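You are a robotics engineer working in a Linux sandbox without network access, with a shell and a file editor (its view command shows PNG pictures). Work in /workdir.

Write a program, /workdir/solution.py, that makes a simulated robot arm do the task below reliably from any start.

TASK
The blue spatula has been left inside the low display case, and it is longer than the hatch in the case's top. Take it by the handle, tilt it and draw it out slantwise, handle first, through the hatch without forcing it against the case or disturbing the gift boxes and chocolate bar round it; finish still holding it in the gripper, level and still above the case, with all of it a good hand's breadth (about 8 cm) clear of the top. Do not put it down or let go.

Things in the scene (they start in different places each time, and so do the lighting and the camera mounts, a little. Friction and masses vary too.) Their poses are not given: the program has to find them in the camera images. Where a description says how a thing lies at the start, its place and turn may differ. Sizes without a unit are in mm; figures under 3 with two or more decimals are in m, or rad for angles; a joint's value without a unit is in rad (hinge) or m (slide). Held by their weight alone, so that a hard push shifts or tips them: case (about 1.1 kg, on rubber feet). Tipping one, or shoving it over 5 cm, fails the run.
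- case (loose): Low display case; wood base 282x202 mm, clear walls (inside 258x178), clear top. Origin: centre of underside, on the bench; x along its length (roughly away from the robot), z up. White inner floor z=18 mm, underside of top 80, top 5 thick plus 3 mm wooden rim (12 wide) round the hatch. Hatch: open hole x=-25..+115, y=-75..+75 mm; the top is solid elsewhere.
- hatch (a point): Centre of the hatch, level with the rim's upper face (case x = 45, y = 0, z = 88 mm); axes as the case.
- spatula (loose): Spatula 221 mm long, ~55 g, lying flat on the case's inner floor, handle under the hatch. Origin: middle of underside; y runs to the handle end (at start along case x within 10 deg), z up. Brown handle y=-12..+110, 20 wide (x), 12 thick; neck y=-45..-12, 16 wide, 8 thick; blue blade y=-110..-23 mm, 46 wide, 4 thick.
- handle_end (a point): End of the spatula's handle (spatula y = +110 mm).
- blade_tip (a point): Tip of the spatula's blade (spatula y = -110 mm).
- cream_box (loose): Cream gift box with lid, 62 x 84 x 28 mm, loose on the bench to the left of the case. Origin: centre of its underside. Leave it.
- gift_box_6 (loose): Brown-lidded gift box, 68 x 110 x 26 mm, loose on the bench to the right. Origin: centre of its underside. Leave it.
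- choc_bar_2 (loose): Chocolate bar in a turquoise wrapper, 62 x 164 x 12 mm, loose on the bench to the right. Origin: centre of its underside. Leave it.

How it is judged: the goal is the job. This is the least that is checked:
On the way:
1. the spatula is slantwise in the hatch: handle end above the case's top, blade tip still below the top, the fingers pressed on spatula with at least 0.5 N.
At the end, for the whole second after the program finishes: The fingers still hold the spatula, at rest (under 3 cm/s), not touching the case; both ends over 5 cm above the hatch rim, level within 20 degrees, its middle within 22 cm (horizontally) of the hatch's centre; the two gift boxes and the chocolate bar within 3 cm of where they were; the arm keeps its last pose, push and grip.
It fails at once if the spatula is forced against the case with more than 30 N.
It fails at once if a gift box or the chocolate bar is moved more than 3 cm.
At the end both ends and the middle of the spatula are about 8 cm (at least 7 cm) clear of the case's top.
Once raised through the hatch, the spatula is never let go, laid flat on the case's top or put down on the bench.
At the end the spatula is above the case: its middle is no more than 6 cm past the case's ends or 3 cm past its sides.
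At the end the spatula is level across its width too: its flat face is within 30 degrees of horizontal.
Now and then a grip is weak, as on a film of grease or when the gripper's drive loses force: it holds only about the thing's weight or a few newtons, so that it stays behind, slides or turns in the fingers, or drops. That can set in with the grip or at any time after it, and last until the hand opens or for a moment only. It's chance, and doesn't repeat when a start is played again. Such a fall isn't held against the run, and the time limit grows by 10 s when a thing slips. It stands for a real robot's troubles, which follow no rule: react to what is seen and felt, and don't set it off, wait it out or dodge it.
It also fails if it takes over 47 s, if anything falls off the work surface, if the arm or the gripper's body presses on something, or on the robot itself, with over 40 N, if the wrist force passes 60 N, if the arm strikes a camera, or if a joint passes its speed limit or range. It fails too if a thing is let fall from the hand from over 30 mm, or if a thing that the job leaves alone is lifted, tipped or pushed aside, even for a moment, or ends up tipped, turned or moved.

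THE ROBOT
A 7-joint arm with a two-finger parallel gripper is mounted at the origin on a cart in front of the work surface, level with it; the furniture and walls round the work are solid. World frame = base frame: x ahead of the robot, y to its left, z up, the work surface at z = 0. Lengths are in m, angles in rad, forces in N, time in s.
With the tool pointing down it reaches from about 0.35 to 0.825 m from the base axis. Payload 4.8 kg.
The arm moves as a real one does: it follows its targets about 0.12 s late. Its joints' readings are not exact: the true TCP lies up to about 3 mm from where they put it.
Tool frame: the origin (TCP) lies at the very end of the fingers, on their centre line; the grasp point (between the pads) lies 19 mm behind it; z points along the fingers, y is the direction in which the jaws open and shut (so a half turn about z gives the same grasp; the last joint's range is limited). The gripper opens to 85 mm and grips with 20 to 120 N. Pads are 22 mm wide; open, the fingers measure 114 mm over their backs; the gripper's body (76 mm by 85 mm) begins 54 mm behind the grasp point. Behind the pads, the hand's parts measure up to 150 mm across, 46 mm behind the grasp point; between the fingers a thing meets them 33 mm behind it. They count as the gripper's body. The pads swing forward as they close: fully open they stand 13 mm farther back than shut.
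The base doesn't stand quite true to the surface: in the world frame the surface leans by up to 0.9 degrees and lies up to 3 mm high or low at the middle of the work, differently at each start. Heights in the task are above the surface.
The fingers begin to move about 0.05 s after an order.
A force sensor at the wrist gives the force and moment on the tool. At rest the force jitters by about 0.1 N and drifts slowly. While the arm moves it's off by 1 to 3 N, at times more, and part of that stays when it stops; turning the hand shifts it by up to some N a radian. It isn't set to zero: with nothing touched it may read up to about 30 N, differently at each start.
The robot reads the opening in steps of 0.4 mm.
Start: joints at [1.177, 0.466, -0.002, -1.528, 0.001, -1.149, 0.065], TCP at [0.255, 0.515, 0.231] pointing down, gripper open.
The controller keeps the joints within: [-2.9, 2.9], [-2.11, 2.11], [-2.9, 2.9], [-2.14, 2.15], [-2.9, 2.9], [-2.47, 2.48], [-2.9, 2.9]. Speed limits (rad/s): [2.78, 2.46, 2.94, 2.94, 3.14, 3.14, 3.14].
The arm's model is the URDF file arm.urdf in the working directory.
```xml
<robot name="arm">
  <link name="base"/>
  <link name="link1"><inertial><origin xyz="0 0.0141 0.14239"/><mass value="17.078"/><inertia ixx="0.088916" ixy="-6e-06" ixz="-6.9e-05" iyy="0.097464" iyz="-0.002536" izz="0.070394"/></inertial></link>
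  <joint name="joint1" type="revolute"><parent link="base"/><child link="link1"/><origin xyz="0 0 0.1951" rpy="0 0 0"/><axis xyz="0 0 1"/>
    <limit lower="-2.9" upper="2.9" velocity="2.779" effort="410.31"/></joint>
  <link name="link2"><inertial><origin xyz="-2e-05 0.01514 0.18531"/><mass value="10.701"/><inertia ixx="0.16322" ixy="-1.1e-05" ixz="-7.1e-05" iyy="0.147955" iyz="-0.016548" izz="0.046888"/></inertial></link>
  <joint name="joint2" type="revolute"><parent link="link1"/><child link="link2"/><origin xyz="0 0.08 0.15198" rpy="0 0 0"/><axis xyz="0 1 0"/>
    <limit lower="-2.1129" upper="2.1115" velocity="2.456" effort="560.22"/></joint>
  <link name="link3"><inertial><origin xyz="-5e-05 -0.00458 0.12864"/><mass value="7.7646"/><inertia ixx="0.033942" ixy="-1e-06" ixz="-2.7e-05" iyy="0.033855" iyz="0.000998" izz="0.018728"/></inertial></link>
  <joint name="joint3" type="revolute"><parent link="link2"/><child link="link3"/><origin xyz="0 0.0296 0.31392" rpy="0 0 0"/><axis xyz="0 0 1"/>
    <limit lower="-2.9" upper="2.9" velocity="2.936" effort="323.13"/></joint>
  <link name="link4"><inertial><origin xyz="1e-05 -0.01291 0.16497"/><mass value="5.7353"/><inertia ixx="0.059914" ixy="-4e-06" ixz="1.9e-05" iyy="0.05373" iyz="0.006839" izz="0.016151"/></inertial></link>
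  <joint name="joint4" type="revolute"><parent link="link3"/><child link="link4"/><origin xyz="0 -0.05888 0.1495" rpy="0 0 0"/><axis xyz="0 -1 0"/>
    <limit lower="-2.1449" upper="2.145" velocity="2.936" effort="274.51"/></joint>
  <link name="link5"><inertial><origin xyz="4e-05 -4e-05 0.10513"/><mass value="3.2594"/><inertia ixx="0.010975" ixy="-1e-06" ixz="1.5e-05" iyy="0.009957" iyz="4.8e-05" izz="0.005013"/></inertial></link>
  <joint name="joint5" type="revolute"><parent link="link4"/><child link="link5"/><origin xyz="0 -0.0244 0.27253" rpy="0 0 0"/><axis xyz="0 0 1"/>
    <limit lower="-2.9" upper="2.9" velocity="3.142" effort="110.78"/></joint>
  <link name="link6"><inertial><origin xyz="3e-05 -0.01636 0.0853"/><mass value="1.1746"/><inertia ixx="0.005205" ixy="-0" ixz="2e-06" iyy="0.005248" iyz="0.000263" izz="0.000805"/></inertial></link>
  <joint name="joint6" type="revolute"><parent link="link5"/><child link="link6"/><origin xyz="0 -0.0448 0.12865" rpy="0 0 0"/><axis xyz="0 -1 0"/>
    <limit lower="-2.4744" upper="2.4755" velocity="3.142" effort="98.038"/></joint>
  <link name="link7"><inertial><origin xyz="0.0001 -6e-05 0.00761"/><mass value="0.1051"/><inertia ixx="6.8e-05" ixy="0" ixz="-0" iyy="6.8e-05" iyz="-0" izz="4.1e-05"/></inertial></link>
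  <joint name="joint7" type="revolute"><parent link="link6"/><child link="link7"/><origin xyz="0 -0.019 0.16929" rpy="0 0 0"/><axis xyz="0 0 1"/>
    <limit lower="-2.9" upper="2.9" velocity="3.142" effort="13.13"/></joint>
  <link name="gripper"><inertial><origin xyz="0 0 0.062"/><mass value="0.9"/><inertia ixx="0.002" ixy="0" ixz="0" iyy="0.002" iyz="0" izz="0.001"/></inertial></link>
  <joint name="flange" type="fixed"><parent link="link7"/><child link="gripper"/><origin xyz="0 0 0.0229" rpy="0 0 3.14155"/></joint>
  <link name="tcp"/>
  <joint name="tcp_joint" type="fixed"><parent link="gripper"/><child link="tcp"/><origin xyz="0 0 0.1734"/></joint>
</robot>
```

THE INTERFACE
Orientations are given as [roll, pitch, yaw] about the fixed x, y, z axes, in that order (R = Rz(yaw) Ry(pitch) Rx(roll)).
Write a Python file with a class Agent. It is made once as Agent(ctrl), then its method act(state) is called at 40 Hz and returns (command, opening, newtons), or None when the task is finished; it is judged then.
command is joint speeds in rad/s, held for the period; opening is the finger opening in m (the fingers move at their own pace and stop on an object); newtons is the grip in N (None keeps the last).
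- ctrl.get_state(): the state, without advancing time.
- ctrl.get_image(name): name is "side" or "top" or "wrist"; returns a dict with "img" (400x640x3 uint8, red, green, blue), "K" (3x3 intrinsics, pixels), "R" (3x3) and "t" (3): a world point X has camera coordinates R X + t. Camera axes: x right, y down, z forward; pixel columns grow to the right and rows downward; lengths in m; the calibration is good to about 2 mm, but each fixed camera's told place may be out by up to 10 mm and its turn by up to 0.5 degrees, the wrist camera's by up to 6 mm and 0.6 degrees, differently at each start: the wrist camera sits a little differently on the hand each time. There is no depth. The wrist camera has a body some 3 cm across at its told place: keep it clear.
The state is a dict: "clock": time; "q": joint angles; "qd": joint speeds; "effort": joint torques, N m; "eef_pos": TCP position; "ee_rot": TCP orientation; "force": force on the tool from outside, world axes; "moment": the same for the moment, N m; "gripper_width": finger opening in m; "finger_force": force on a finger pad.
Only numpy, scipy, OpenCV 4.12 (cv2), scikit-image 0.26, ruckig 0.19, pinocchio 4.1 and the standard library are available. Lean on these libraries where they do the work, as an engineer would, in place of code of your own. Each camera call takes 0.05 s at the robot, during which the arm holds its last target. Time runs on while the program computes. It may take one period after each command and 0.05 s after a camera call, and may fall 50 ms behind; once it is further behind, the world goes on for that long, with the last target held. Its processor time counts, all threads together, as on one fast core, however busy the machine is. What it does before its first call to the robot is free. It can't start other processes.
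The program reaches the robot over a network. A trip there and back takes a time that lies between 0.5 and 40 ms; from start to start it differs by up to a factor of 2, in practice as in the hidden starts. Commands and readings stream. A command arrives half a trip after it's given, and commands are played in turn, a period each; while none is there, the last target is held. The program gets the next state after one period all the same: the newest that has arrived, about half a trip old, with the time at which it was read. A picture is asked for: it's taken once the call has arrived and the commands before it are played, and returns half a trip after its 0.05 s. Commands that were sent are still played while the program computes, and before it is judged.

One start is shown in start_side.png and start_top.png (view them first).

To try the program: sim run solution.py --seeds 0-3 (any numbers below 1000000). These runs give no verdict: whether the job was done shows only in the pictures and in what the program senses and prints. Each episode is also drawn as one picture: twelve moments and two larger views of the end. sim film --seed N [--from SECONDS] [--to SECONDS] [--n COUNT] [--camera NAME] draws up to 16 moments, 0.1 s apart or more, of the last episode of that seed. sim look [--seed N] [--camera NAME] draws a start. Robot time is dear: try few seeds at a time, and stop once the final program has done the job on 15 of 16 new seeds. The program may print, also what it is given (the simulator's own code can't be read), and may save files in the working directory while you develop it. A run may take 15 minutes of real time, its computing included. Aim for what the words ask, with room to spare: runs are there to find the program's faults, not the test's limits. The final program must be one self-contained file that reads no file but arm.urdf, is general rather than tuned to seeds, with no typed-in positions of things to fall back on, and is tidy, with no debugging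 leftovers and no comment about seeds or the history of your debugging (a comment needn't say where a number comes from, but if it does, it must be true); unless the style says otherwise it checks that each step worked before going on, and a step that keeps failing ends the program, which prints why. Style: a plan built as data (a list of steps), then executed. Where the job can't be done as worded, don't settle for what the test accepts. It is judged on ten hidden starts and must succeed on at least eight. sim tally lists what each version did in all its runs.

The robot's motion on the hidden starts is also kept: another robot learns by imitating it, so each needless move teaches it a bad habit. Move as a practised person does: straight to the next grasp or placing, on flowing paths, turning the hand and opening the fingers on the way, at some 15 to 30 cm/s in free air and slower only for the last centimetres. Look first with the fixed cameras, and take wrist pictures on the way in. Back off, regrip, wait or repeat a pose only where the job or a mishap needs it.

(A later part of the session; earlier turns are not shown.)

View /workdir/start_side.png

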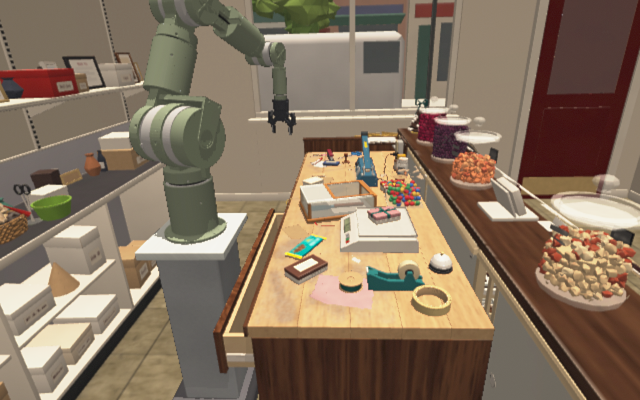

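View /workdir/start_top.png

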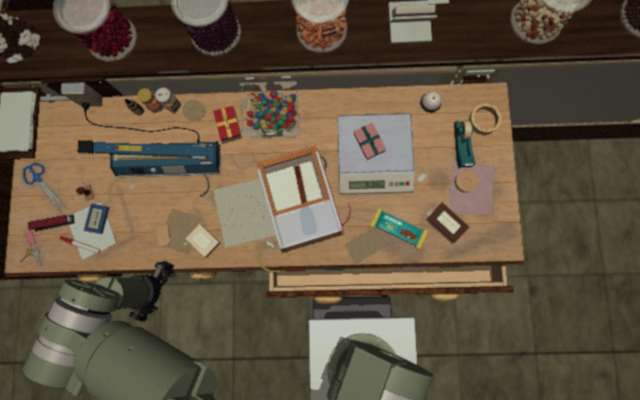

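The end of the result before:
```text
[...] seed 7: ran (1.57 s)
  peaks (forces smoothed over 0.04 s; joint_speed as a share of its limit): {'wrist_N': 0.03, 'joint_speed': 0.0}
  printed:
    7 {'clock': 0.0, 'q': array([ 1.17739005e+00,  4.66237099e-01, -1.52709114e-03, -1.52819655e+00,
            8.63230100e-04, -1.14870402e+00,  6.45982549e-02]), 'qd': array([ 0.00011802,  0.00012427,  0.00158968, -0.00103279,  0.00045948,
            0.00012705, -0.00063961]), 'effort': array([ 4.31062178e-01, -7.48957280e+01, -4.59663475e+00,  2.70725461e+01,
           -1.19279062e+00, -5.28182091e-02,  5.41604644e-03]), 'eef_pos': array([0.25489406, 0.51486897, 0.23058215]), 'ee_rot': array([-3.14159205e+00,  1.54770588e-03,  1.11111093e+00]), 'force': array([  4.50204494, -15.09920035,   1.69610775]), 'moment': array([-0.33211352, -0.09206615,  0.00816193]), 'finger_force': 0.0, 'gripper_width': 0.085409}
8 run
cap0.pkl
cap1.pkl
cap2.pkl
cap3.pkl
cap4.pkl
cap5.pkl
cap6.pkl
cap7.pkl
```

```bash
cd /workdir; cat > dev/v.py <<'E'
import pickle,numpy as np,cv2
from scipy.spatial.transform import Rotation as Ro
np.set_printoptions(precision=4,suppress=True)
T=[]
for k in range(8):
    d=pickle.load(open(f'data/cap{k}.pkl','rb'))
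    if k<3:
      for n in ('top','side','wrist'):
        c=d[n];print(n,c['K'].ravel(),'pos',-c['R'].T@c['t']);
        if k==0:print(c['R'])
    c=d['wrist'];Rt=Ro.from_euler('xyz',d['st']['ee_rot']).as_matrix()
    print('cam in tool',Rt.T@(-c['R'].T@c['t']-d['st']['eef_pos']),(Rt.T@c['R'].T).ravel())
    T.append(cv2.resize(d['top']['img'][120:280,220:380],None,fx=3,fy=3,interpolation=cv2.INTER_CUBIC))
cv2.imwrite('pics/tops.png',np.vstack([np.hstack(T[:4]),np.hstack(T[4:])])[...,::-1])
E
python3 dev/v.py
```

View /workdir/pics/tops.png

```text
top [447.0535   0.     317.1504   0.     447.0535 198.2109   0.       0.
   1.    ] pos [0.3058 0.0884 1.4088]
[[-0.0298 -0.9994 -0.0183]
 [-0.99    0.032  -0.1376]
 [ 0.1381  0.014  -0.9903]]
side [361.3471   0.     325.4069   0.     361.3471 194.8059   0.       0.
   1.    ] pos [ 0.5301 -1.1722  0.5758]
[[ 0.9998  0.0161 -0.0105]
 [-0.0042 -0.3482 -0.9374]
 [-0.0187  0.9373 -0.348 ]]
wrist [291.2204   0.     322.6285   0.     291.2204 201.0793   0.       0.
   1.    ] pos [0.2989 0.5849 0.3737]
[[ 0.8965 -0.443  -0.0001]
 [-0.4203 -0.8507  0.3156]
 [-0.1399 -0.2829 -0.9489]]
cam in tool [ 0.082   0.0084 -0.1432] [ 0.0008 -0.9494 -0.3141  1.      0.0008  0.0001  0.0001 -0.3141  0.9494]
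top [447.0535   0.     317.1504   0.     447.0535 198.2109   0.       0.
   1.    ] pos [0.3035 0.0968 1.3989]
side [361.3471   0.     325.4069   0.     361.3471 194.8059   0.       0.
   1.    ] pos [ 0.4986 -1.1693  0.5792]
wrist [291.2204   0.     322.6285   0.     291.2204 201.0793   0.       0.
   1.    ] pos [0.2989 0.5849 0.3737]
cam in tool [ 0.082   0.0084 -0.1432] [ 0.0008 -0.9494 -0.3141  1.      0.0008  0.0001  0.0001 -0.3141  0.9494]
top [447.0535   0.     317.1504   0.     447.0535 198.2109   0.       0.
   1.    ] pos [0.3369 0.1136 1.3785]
side [361.3471   0.     325.4069   0.     361.3471 194.8059   0.       0.
   1.    ] pos [ 0.5328 -1.1631  0.5942]
wrist [291.2204   0.     322.6285   0.     291.2204 201.0793   0.       0.
   1.    ] pos [0.2989 0.5849 0.3737]
cam in tool [ 0.082   0.0084 -0.1432] [ 0.0008 -0.9494 -0.3141  1.      0.0008  0.0001  0.0001 -0.3141  0.9494]
cam in tool [ 0.082   0.0084 -0.1432] [ 0.0008 -0.9494 -0.3141  1.      0.0008  0.0001  0.0001 -0.3141  0.9494]
cam in tool [ 0.082   0.0084 -0.1432] [ 0.0008 -0.9494 -0.3141  1.      0.0008  0.0001  0.0001 -0.3141  0.9494]
cam in tool [ 0.082   0.0084 -0.1432] [ 0.0008 -0.9494 -0.3141  1.      0.0008  0.0001  0.0001 -0.3141  0.9494]
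cam in tool [ 0.082   0.0084 -0.1432] [ 0.0008 -0.9494 -0.3141  1.      0.0008  0.0001  0.0001 -0.3141  0.9494]
cam in tool [ 0.082   0.0084 -0.1432] [ 0.0008 -0.9494 -0.3141  1.      0.0008  0.0001  0.0001 -0.3141  0.9494]
```

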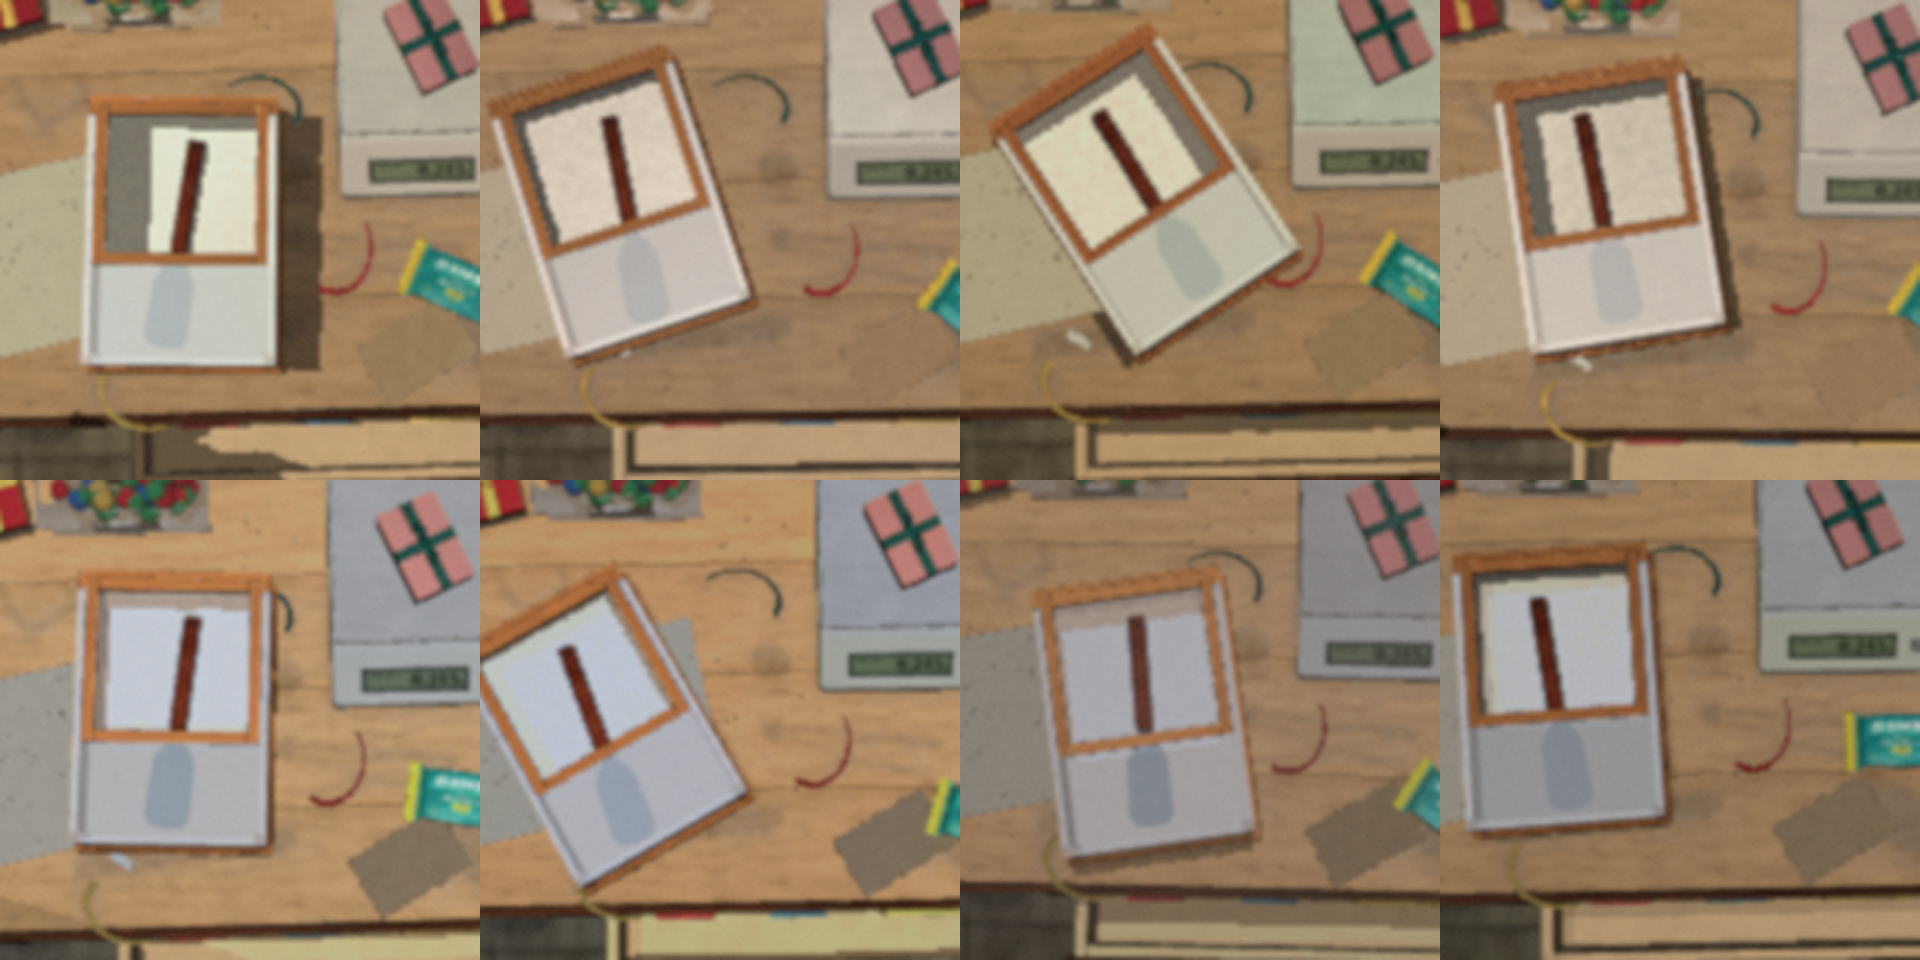

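```bash
cd /workdir; cat > dev/top.py <<'E'
import pickle,numpy as np,cv2,time
def warmth(img):
    f=img.astype(np.float32); return (f[...,0]-f[...,2])/(f[...,0]+f[...,2]+20)
def plan_view(pic,im,z,x0,y0,nx,ny,res):
    P=pic['K']@np.c_[pic['R'],pic['t']]
    H=P@np.array([[0,res,x0],[res,0,y0],[0,0,z],[0,0,1]])
    return cv2.warpPerspective(im,H,(ny,nx),flags=cv2.INTER_LINEAR|cv2.WARP_INVERSE_MAP)
def find_case(pic):
    res=.004;x0,y0=.2,-.6
    v=plan_view(pic,warmth(pic['img']),.088,x0,y0,200,300,res)
    g=np.arange(-42,43)*res;X,Y=np.meshgrid(g,g,indexing='ij');best=(-9,)
    for yaw in np.radians(np.arange(-60,61,3)):
        x=X*np.cos(yaw)+Y*np.sin(yaw);y=-X*np.sin(yaw)+Y*np.cos(yaw)
        d=np.maximum(abs(x-.045)-.07,abs(y)-.075)
        rim=(d>0)&(d<.012); pale=((d<-.002)&(abs(y)>.03))|((x<-.04)&(x>-.125)&(abs(y)<.085))
        k=rim/rim.sum()-pale/pale.sum()
        s=cv2.matchTemplate(v,k.astype(np.float32),cv2.TM_CCORR)
        _,m,_,(j,i)=cv2.minMaxLoc(s)
        if m>best[0]:best=(m,x0+(i+42)*res,y0+(j+42)*res,yaw)
    return best
if __name__=='__main__':
  for k in range(8):
    d=pickle.load(open(f'data/cap{k}.pkl','rb'));t=time.process_time();print(k,np.round(find_case(d['top']),3),time.process_time()-t)
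E
python3 dev/top.py
cat > dev/hover.py <<'E'
import numpy as np, pickle, os, cv2, pinocchio as pin
from scipy.spatial.transform import Rotation as Ro
E
sed -n '2,/return best/p' dev/top.py >> dev/hover.py; cat >> dev/hover.py <<'E'
class Agent:
    def __init__(s, ctrl):
        s.c=ctrl; s.m=pin.buildModelFromUrdf('arm.urdf'); s.d=s.m.createData(); s.f=s.m.getFrameId('tcp'); s.g=s.run(); s.log=[];s.pics=[];s.w=.085
    def fk(s,q):
        pin.framesForwardKinematics(s.m,s.d,q); return s.d.oMf[s.f].copy()
    def ik(s,p,R,q):
        for i in range(4):
            T=s.fk(q);e=np.r_[p-T.translation,pin.log3(R@T.rotation.T)]
            J=pin.computeFrameJacobian(s.m,s.d,q,s.f,pin.LOCAL_WORLD_ALIGNED); J[:,2]=0
            q=q+J.T@np.linalg.solve(J@J.T+1e-6*np.eye(6),e)
        return q
    def pic(s,n='wrist'):
        p=s.c.get_image(n);p['name']=n;p['st']=s.st;p['after']=s.c.get_state();s.pics.append(p);return p
    def move(s,p,R,T,shots=()):
        A=s.fk(s.q);n=int(T*40);w=pin.log3(R@A.rotation.T)
        for i in range(1,n+1):
            u=i/n;u=u**3*(10-15*u+6*u*u)
            q=s.ik(A.translation+u*(p-A.translation),pin.exp3(u*w)@A.rotation,s.q)
            v=(q-s.q)*40;s.q=q
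            if i in [int(x*n) for x in shots]: s.pic()
            yield v
    def wait(s,n):
        for i in range(n): yield np.zeros(7)
    def run(s):
        s.q=s.st['q'].copy(); s.pic()
        _,x,y,yaw=find_case(s.pic('top'))
        R=Ro.from_euler('xyz',[np.pi,0,yaw]).as_matrix();h=np.array([x+.045*np.cos(yaw),y+.045*np.sin(yaw),0])
        s.w=.042
        yield from s.move(h+[0,0,.19],R,2.6,(.5,.65,.8))
        yield from s.wait(14); s.pic()
        yield from s.move(h+[0,0,.11],R,.8,(.6,))
        yield from s.wait(14); s.pic(); s.pic('top'); s.pic('side')
        k=len([f for f in os.listdir('data') if f.startswith('hov')]);print(k)
        pickle.dump((s.pics,s.log),open(f'data/hov{k}.pkl','wb'))
    def act(s,st):
        s.st=st
        v=next(s.g,None)
        if v is None:return None
        s.log.append((st,s.q.copy()))
        return v,s.w,60
E
sim run dev/hover.py --seeds 0-2
```

```text
0 [ 0.304  0.504  0.22  -0.052] 0.20003937299999985
1 [0.272 0.524 0.256 0.314] 0.05104876800000002
2 [0.289 0.52  0.216 0.576] 0.04416251500000001
3 [0.265 0.54  0.244 0.157] 0.0481418039999999
4 [ 0.349  0.52   0.216 -0.052] 0.19416162999999997
5 [0.373 0.492 0.276 0.524] 0.047685650000000024
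6 [0.286 0.488 0.208 0.157] 0.04253234399999983
7 [0.332 0.516 0.252 0.052] 0.04323375000000018
seed 0: ran (6.39 s, 0.06 s of it while the program computed)
  peaks (forces smoothed over 0.04 s; joint_speed as a share of its limit): {'wrist_N': 1.83, 'joint_speed': 0.19}
  printed:
    1
seed 1: ran (6.33 s)
  peaks (forces smoothed over 0.04 s; joint_speed as a share of its limit): {'wrist_N': 1.76, 'joint_speed': 0.19}
  printed:
    0
seed 2: ran (6.38 s, 0.05 s of it while the program computed)
  peaks (forces smoothed over 0.04 s; joint_speed as a share of its limit): {'wrist_N': 1.8, 'joint_speed': 0.2}
  printed:
    2
seed 0 drawn, picture: /workdir/pics/film_11_0.png
seed 1 drawn, picture: /workdir/pics/film_11_1.png
seed 2 drawn, picture: /workdir/pics/film_11_2.png
3 run
```

```bash
cd /workdir; cat > dev/v2.py <<'E'
import pickle,numpy as np,cv2
np.set_printoptions(precision=4,suppress=True,linewidth=170)
from scipy.spatial.transform import Rotation as Ro
rows=[]
for k in range(3):
    P,L=pickle.load(open(f'data/hov{k}.pkl','rb'))
    W=[p for p in P if p['name']=='wrist']
    rows.append(np.hstack([W[i]['img'] for i in (2,4,6)]))
    if k==0:
        for p in W:
            Rt=Ro.from_euler('xyz',p['after']['ee_rot']).as_matrix()
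            print(p['st']['clock'],p['after']['clock'],p['after']['gripper_width'],Rt.T@(-p['R'].T@p['t']-p['after']['eef_pos']),p.keys())
        for st,q in L[::6]: print(round(st['clock'],3),(q-st['q'])*1000,st['force'],round(st['gripper_width'],4))
cv2.imwrite('pics/w.png',np.vstack(rows)[...,::-1])
E
python3 dev/v2.py
```

View /workdir/pics/w.png

View /workdir/pics/film_11_0.png

```text
0.0 0.075 0.085409 [ 0.082   0.0084 -0.1432] dict_keys(['img', 'K', 'R', 't', 'name', 'st', 'after'])
1.4417 1.5333 0.04213 [ 0.0829 -0.0075 -0.1434] dict_keys(['img', 'K', 'R', 't', 'name', 'st', 'after'])
1.9083 2.0 0.04213 [ 0.0807 -0.0068 -0.1447] dict_keys(['img', 'K', 'R', 't', 'name', 'st', 'after'])
2.4 2.4917 0.04213 [ 0.0807 -0.0008 -0.1446] dict_keys(['img', 'K', 'R', 't', 'name', 'st', 'after'])
3.3917 3.4917 0.04213 [ 0.082   0.0084 -0.1432] dict_keys(['img', 'K', 'R', 't', 'name', 'st', 'after'])
3.9417 4.0417 0.04213 [ 0.0833  0.0086 -0.1556] dict_keys(['img', 'K', 'R', 't', 'name', 'st', 'after'])
4.7417 4.8333 0.04213 [ 0.082   0.0083 -0.1432] dict_keys(['img', 'K', 'R', 't', 'name', 'st', 'after'])
0.0 [-0.0059 -0.0016  0.     -0.0035 -0.      0.0019 -0.0012] [  2.4672 -15.2908  -6.9928] 0.0854
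0.317 [-1.8524 -0.5096  0.0002 -1.1032 -0.0005  0.6048 -0.379 ] [  2.4644 -15.2741  -6.9265] 0.0789
0.467 [-10.7958  -2.8599  -0.0064  -6.3291  -0.0145   3.4635  -2.2135] [  2.4878 -15.1173  -7.0238] 0.0578
0.617 [-25.436   -5.7385  -0.0165 -17.1112  -0.0458   9.5586  -5.9532] [  2.012  -14.4741  -7.0123] 0.0421
0.767 [-39.4813  -7.5583  -0.0189 -22.6836  -0.0806  12.1373  -8.809 ] [  2.4711 -14.2839  -7.3304] 0.0421
0.917 [-54.5306  -7.8751  -0.0142 -23.8152  -0.1412  14.3999 -12.9488] [  1.5067 -14.7774  -7.4803] 0.0421
1.067 [-69.6232  -5.7526  -0.0113 -22.9627  -0.1879  15.4761 -17.6796] [  1.0832 -15.1608  -6.8506] 0.0421
1.217 [-82.9552  -0.4536   0.0018 -17.4084  -0.2335  14.9699 -22.2054] [  2.0294 -14.8045  -7.2441] 0.0421
1.367 [-91.9843   7.4143  -0.0071  -7.3483  -0.2492  12.4911 -25.4   ] [  3.1425 -14.4591  -5.8235] 0.0421
1.608 [-57.2734  18.5668   0.0965   5.7055  -0.2188   5.1721 -18.1699] [  2.7882 -14.7611  -7.8966] 0.0421
1.758 [-92.3301  30.0393  -0.0482  21.4145  -0.2257   3.1813 -23.7214] [  0.5661 -14.5575  -6.7702] 0.0421
1.908 [-86.9823  35.0866   0.0122  39.8637  -0.1552  -0.9238 -21.2215] [  2.7036 -14.6787  -6.1074] 0.0421
2.15 [-59.617   27.6209  -0.0325  37.1158  -0.1009  -5.4879 -14.0195] [  1.5733 -13.7294  -7.6648] 0.0421
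2.3 [-60.5243  32.0916  -0.0009  38.633   -0.0317 -11.1355 -11.5298] [  3.234  -14.7255  -6.5297] 0.0421
2.542 [-20.5829  13.077    0.044   17.6173   0.0296  -8.0276  -4.0484] [  2.6574 -15.7071  -6.928 ] 0.0421
2.692 [-24.4867  12.8015  -0.0227  19.2125   0.0325  -6.6084  -3.8176] [  1.6388 -15.3849  -6.7892] 0.0421
2.842 [-13.6389   9.7696  -0.0046   9.545    0.0648  -3.722   -1.9408] [  2.4817 -15.657   -6.7221] 0.0421
2.992 [-2.9737  2.8517 -0.0042  1.4974  0.0589 -1.372  -0.5688] [  1.7883 -15.6846  -7.1299] 0.0421
3.142 [-0.2538  0.0029 -0.0101 -0.1333  0.0714 -0.3792 -0.0685] [  2.0197 -15.2964  -7.1062] 0.0421
3.292 [-0.2632  0.012  -0.0118 -0.363   0.056  -0.1437  0.0031] [  2.2085 -14.9992  -7.1135] 0.0421
3.542 [-0.2651  0.5746  0.0008 -1.2592  0.0667  1.1569  0.0021] [  1.8849 -15.195   -7.1798] 0.0421
3.692 [ -0.2635  11.2402  -0.0157 -12.8218   0.0958  23.3837  -0.0248] [  1.991  -15.2635  -6.9402] 0.0421
3.842 [ -0.263   34.1694   0.0002 -36.553    0.1575  59.6946  -0.0676] [  2.115  -14.9295  -6.0854] 0.0421
4.092 [ -0.2547  21.5187  -0.0286 -19.2796   0.225   38.5343  -0.1324] [  2.1382 -15.4401  -8.3992] 0.0421
4.242 [ -0.2691  21.2681  -0.0171 -19.0804   0.2945  39.7974  -0.1887] [  2.3204 -15.3968  -7.0476] 0.0421
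4.392 [-0.2578  8.1311 -0.0205 -5.6663  0.302  11.766  -0.1836] [  1.8812 -15.5388  -6.2924] 0.0421
4.542 [-0.2466 -1.5941 -0.036  -0.5364  0.3008  1.5895  0.3946] [  2.0806 -15.3773  -7.2993] 0.0421
4.692 [-0.2622 -1.7809 -0.0215 -0.5677  0.2997  0.2368  0.3873] [  1.9365 -15.5329  -7.0327] 0.0421
```

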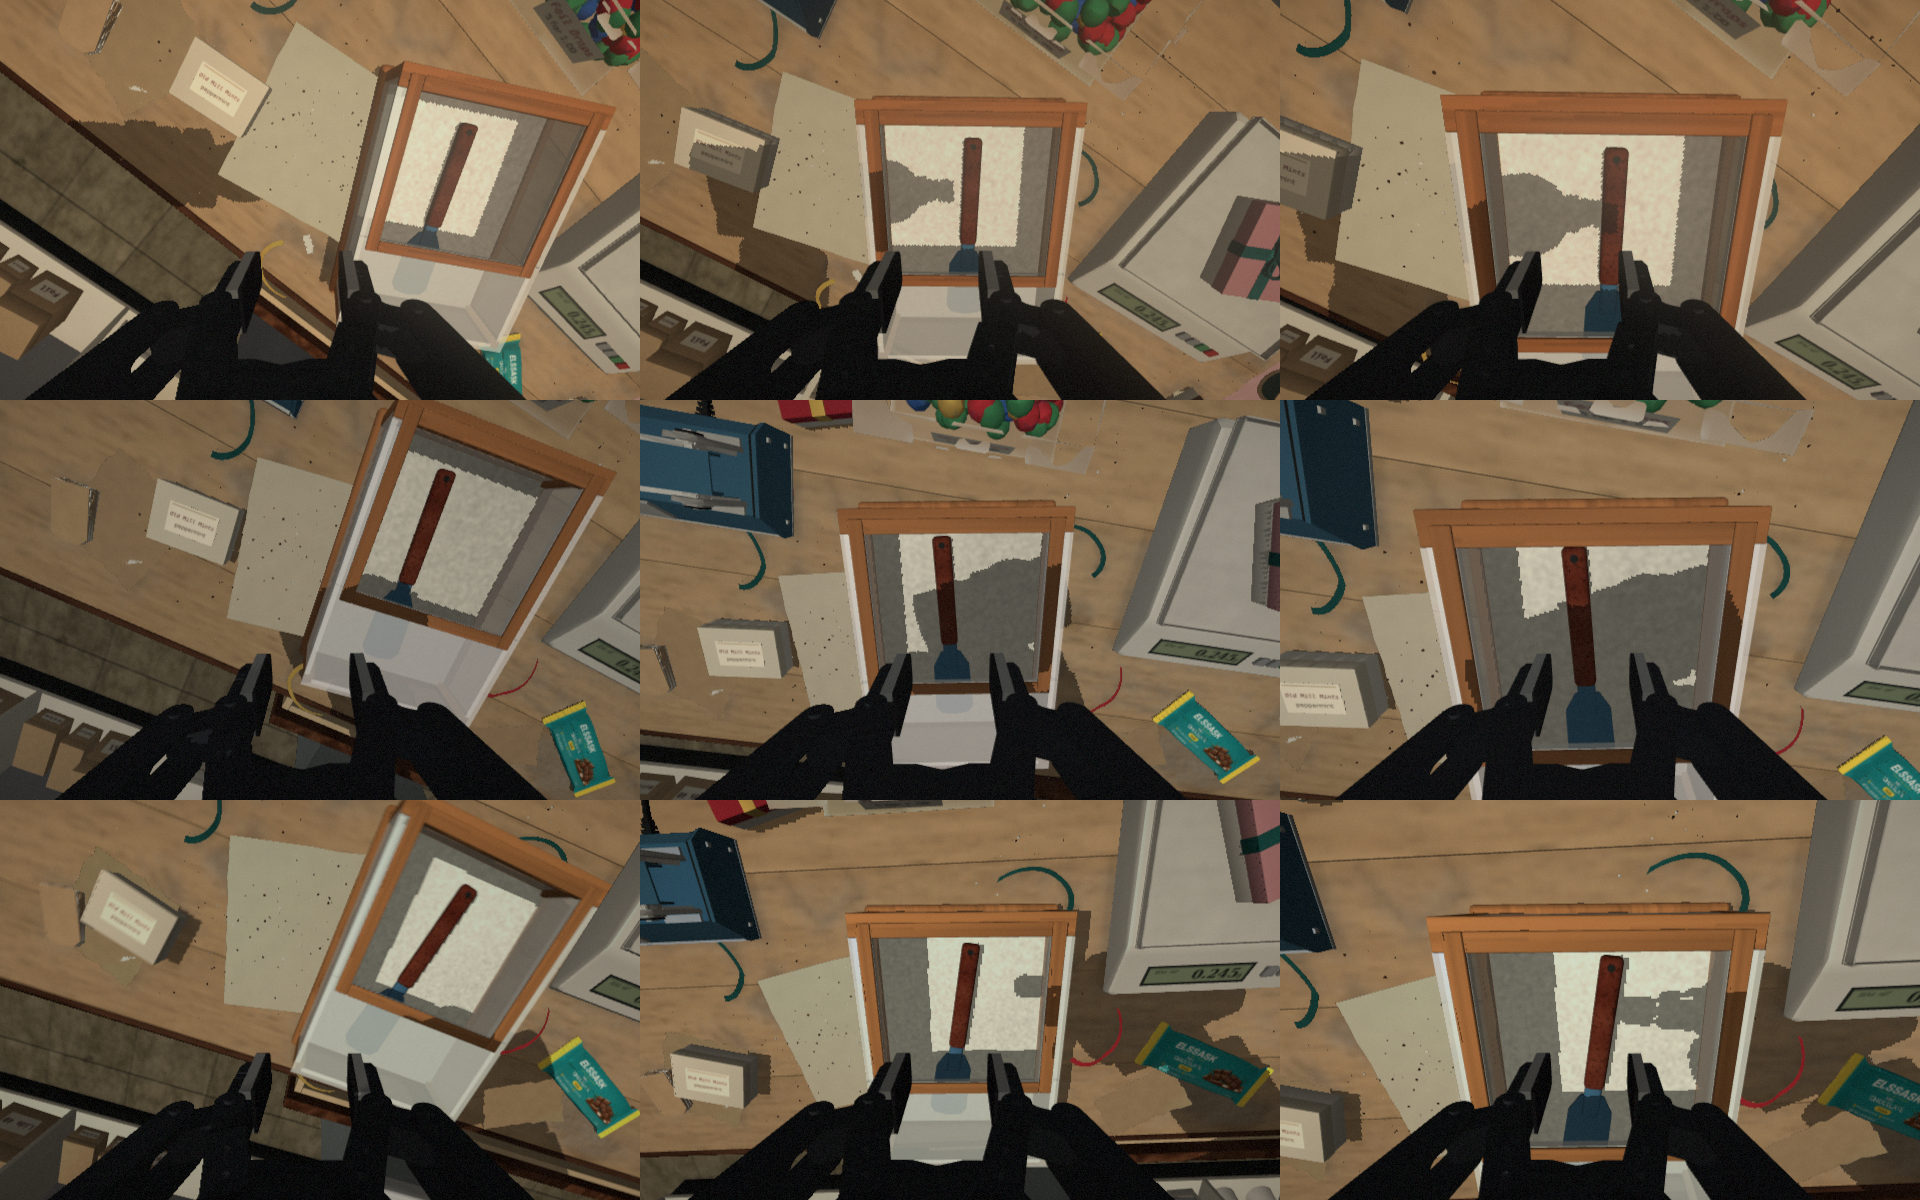

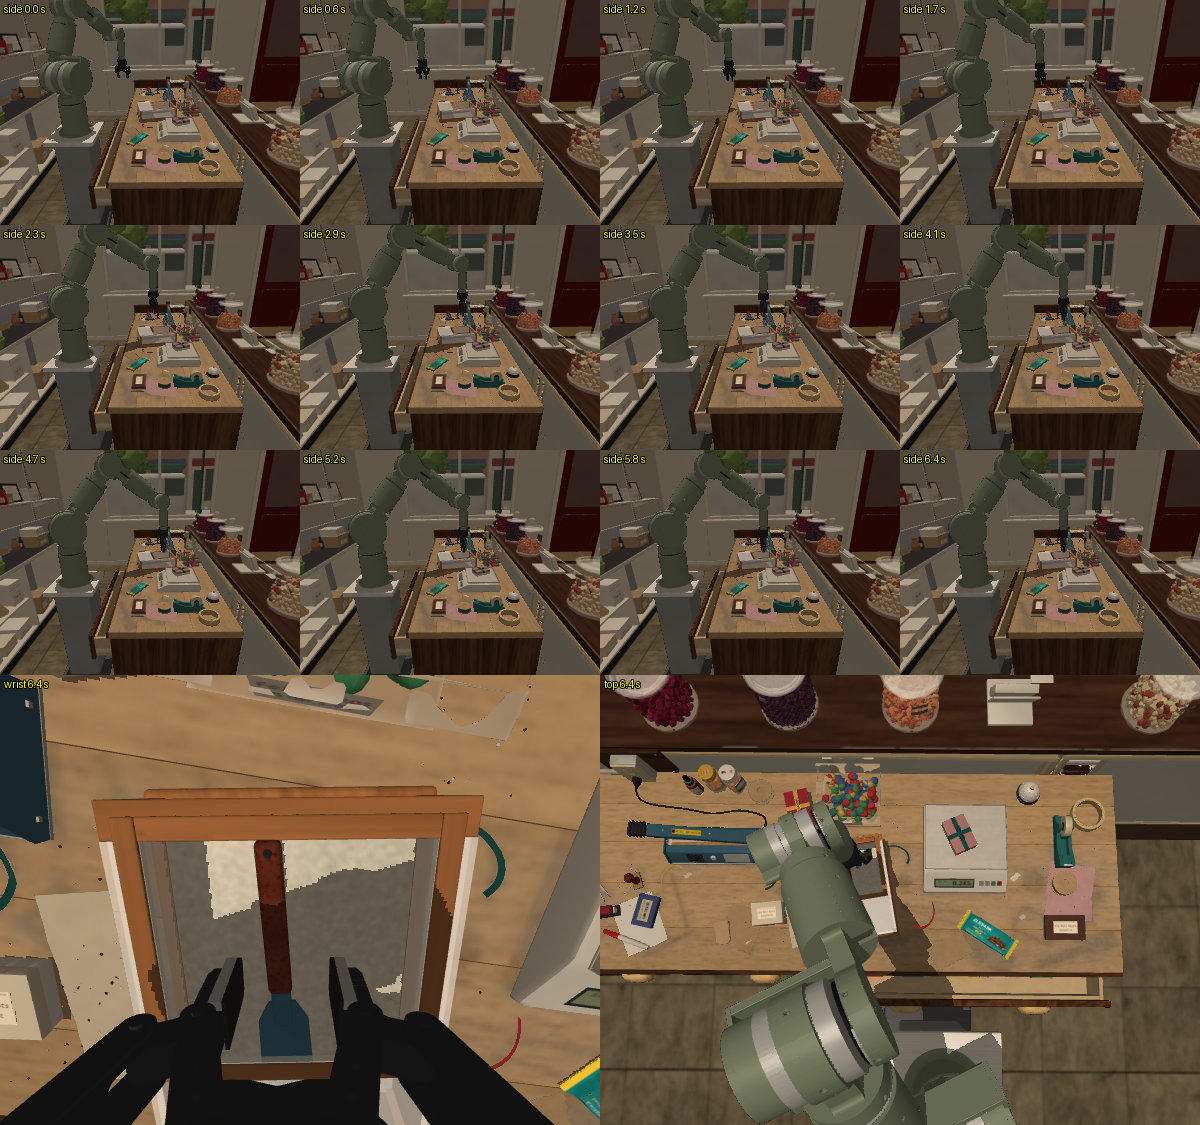

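```bash
cd /workdir; cat > dev/v3.py <<'E'
import pickle,numpy as np,cv2
rows=[]
for k in range(3):
    P,L=pickle.load(open(f'data/hov{k}.pkl','rb'))
    W=[p for p in P if p['name']=='wrist']
    im=W[6]['img'][80:400,130:530]; f=cv2.GaussianBlur(im.astype(np.float32),(0,0),.7)
    w=(f[...,0]-f[...,2])/(f[...,0]+f[...,2]+10); r=(f[...,0]-f[...,1])/(f[...,0]+f[...,1]+10)
    c=lambda a:cv2.applyColorMap(np.clip(a*255,0,255).astype(np.uint8),cv2.COLORMAP_TURBO)
    g=(255*(im/255.)**.6).astype(np.uint8)[...,::-1]
    rows.append(cv2.resize(np.hstack([g,c(w*.9+.35),c(r*1.3+.3)]),None,fx=1.6,fy=1.6,interpolation=cv2.INTER_NEAREST))
cv2.imwrite('pics/w.png',np.vstack(rows))
rows=[]
for k in (0,1,4,6):
    im=pickle.load(open(f'data/cap{k}.pkl','rb'))['wrist']['img'][240:400,100:500]
    rows.append(cv2.resize((255*(im/255.)**.6).astype(np.uint8)[...,::-1],None,fx=2.4,fy=2.4,interpolation=cv2.INTER_NEAREST))
cv2.imwrite('pics/f.png',np.vstack([np.hstack(rows[:2]),np.hstack(rows[2:])]))
E
python3 dev/v3.py
```

View /workdir/pics/w.png

View /workdir/pics/f.png

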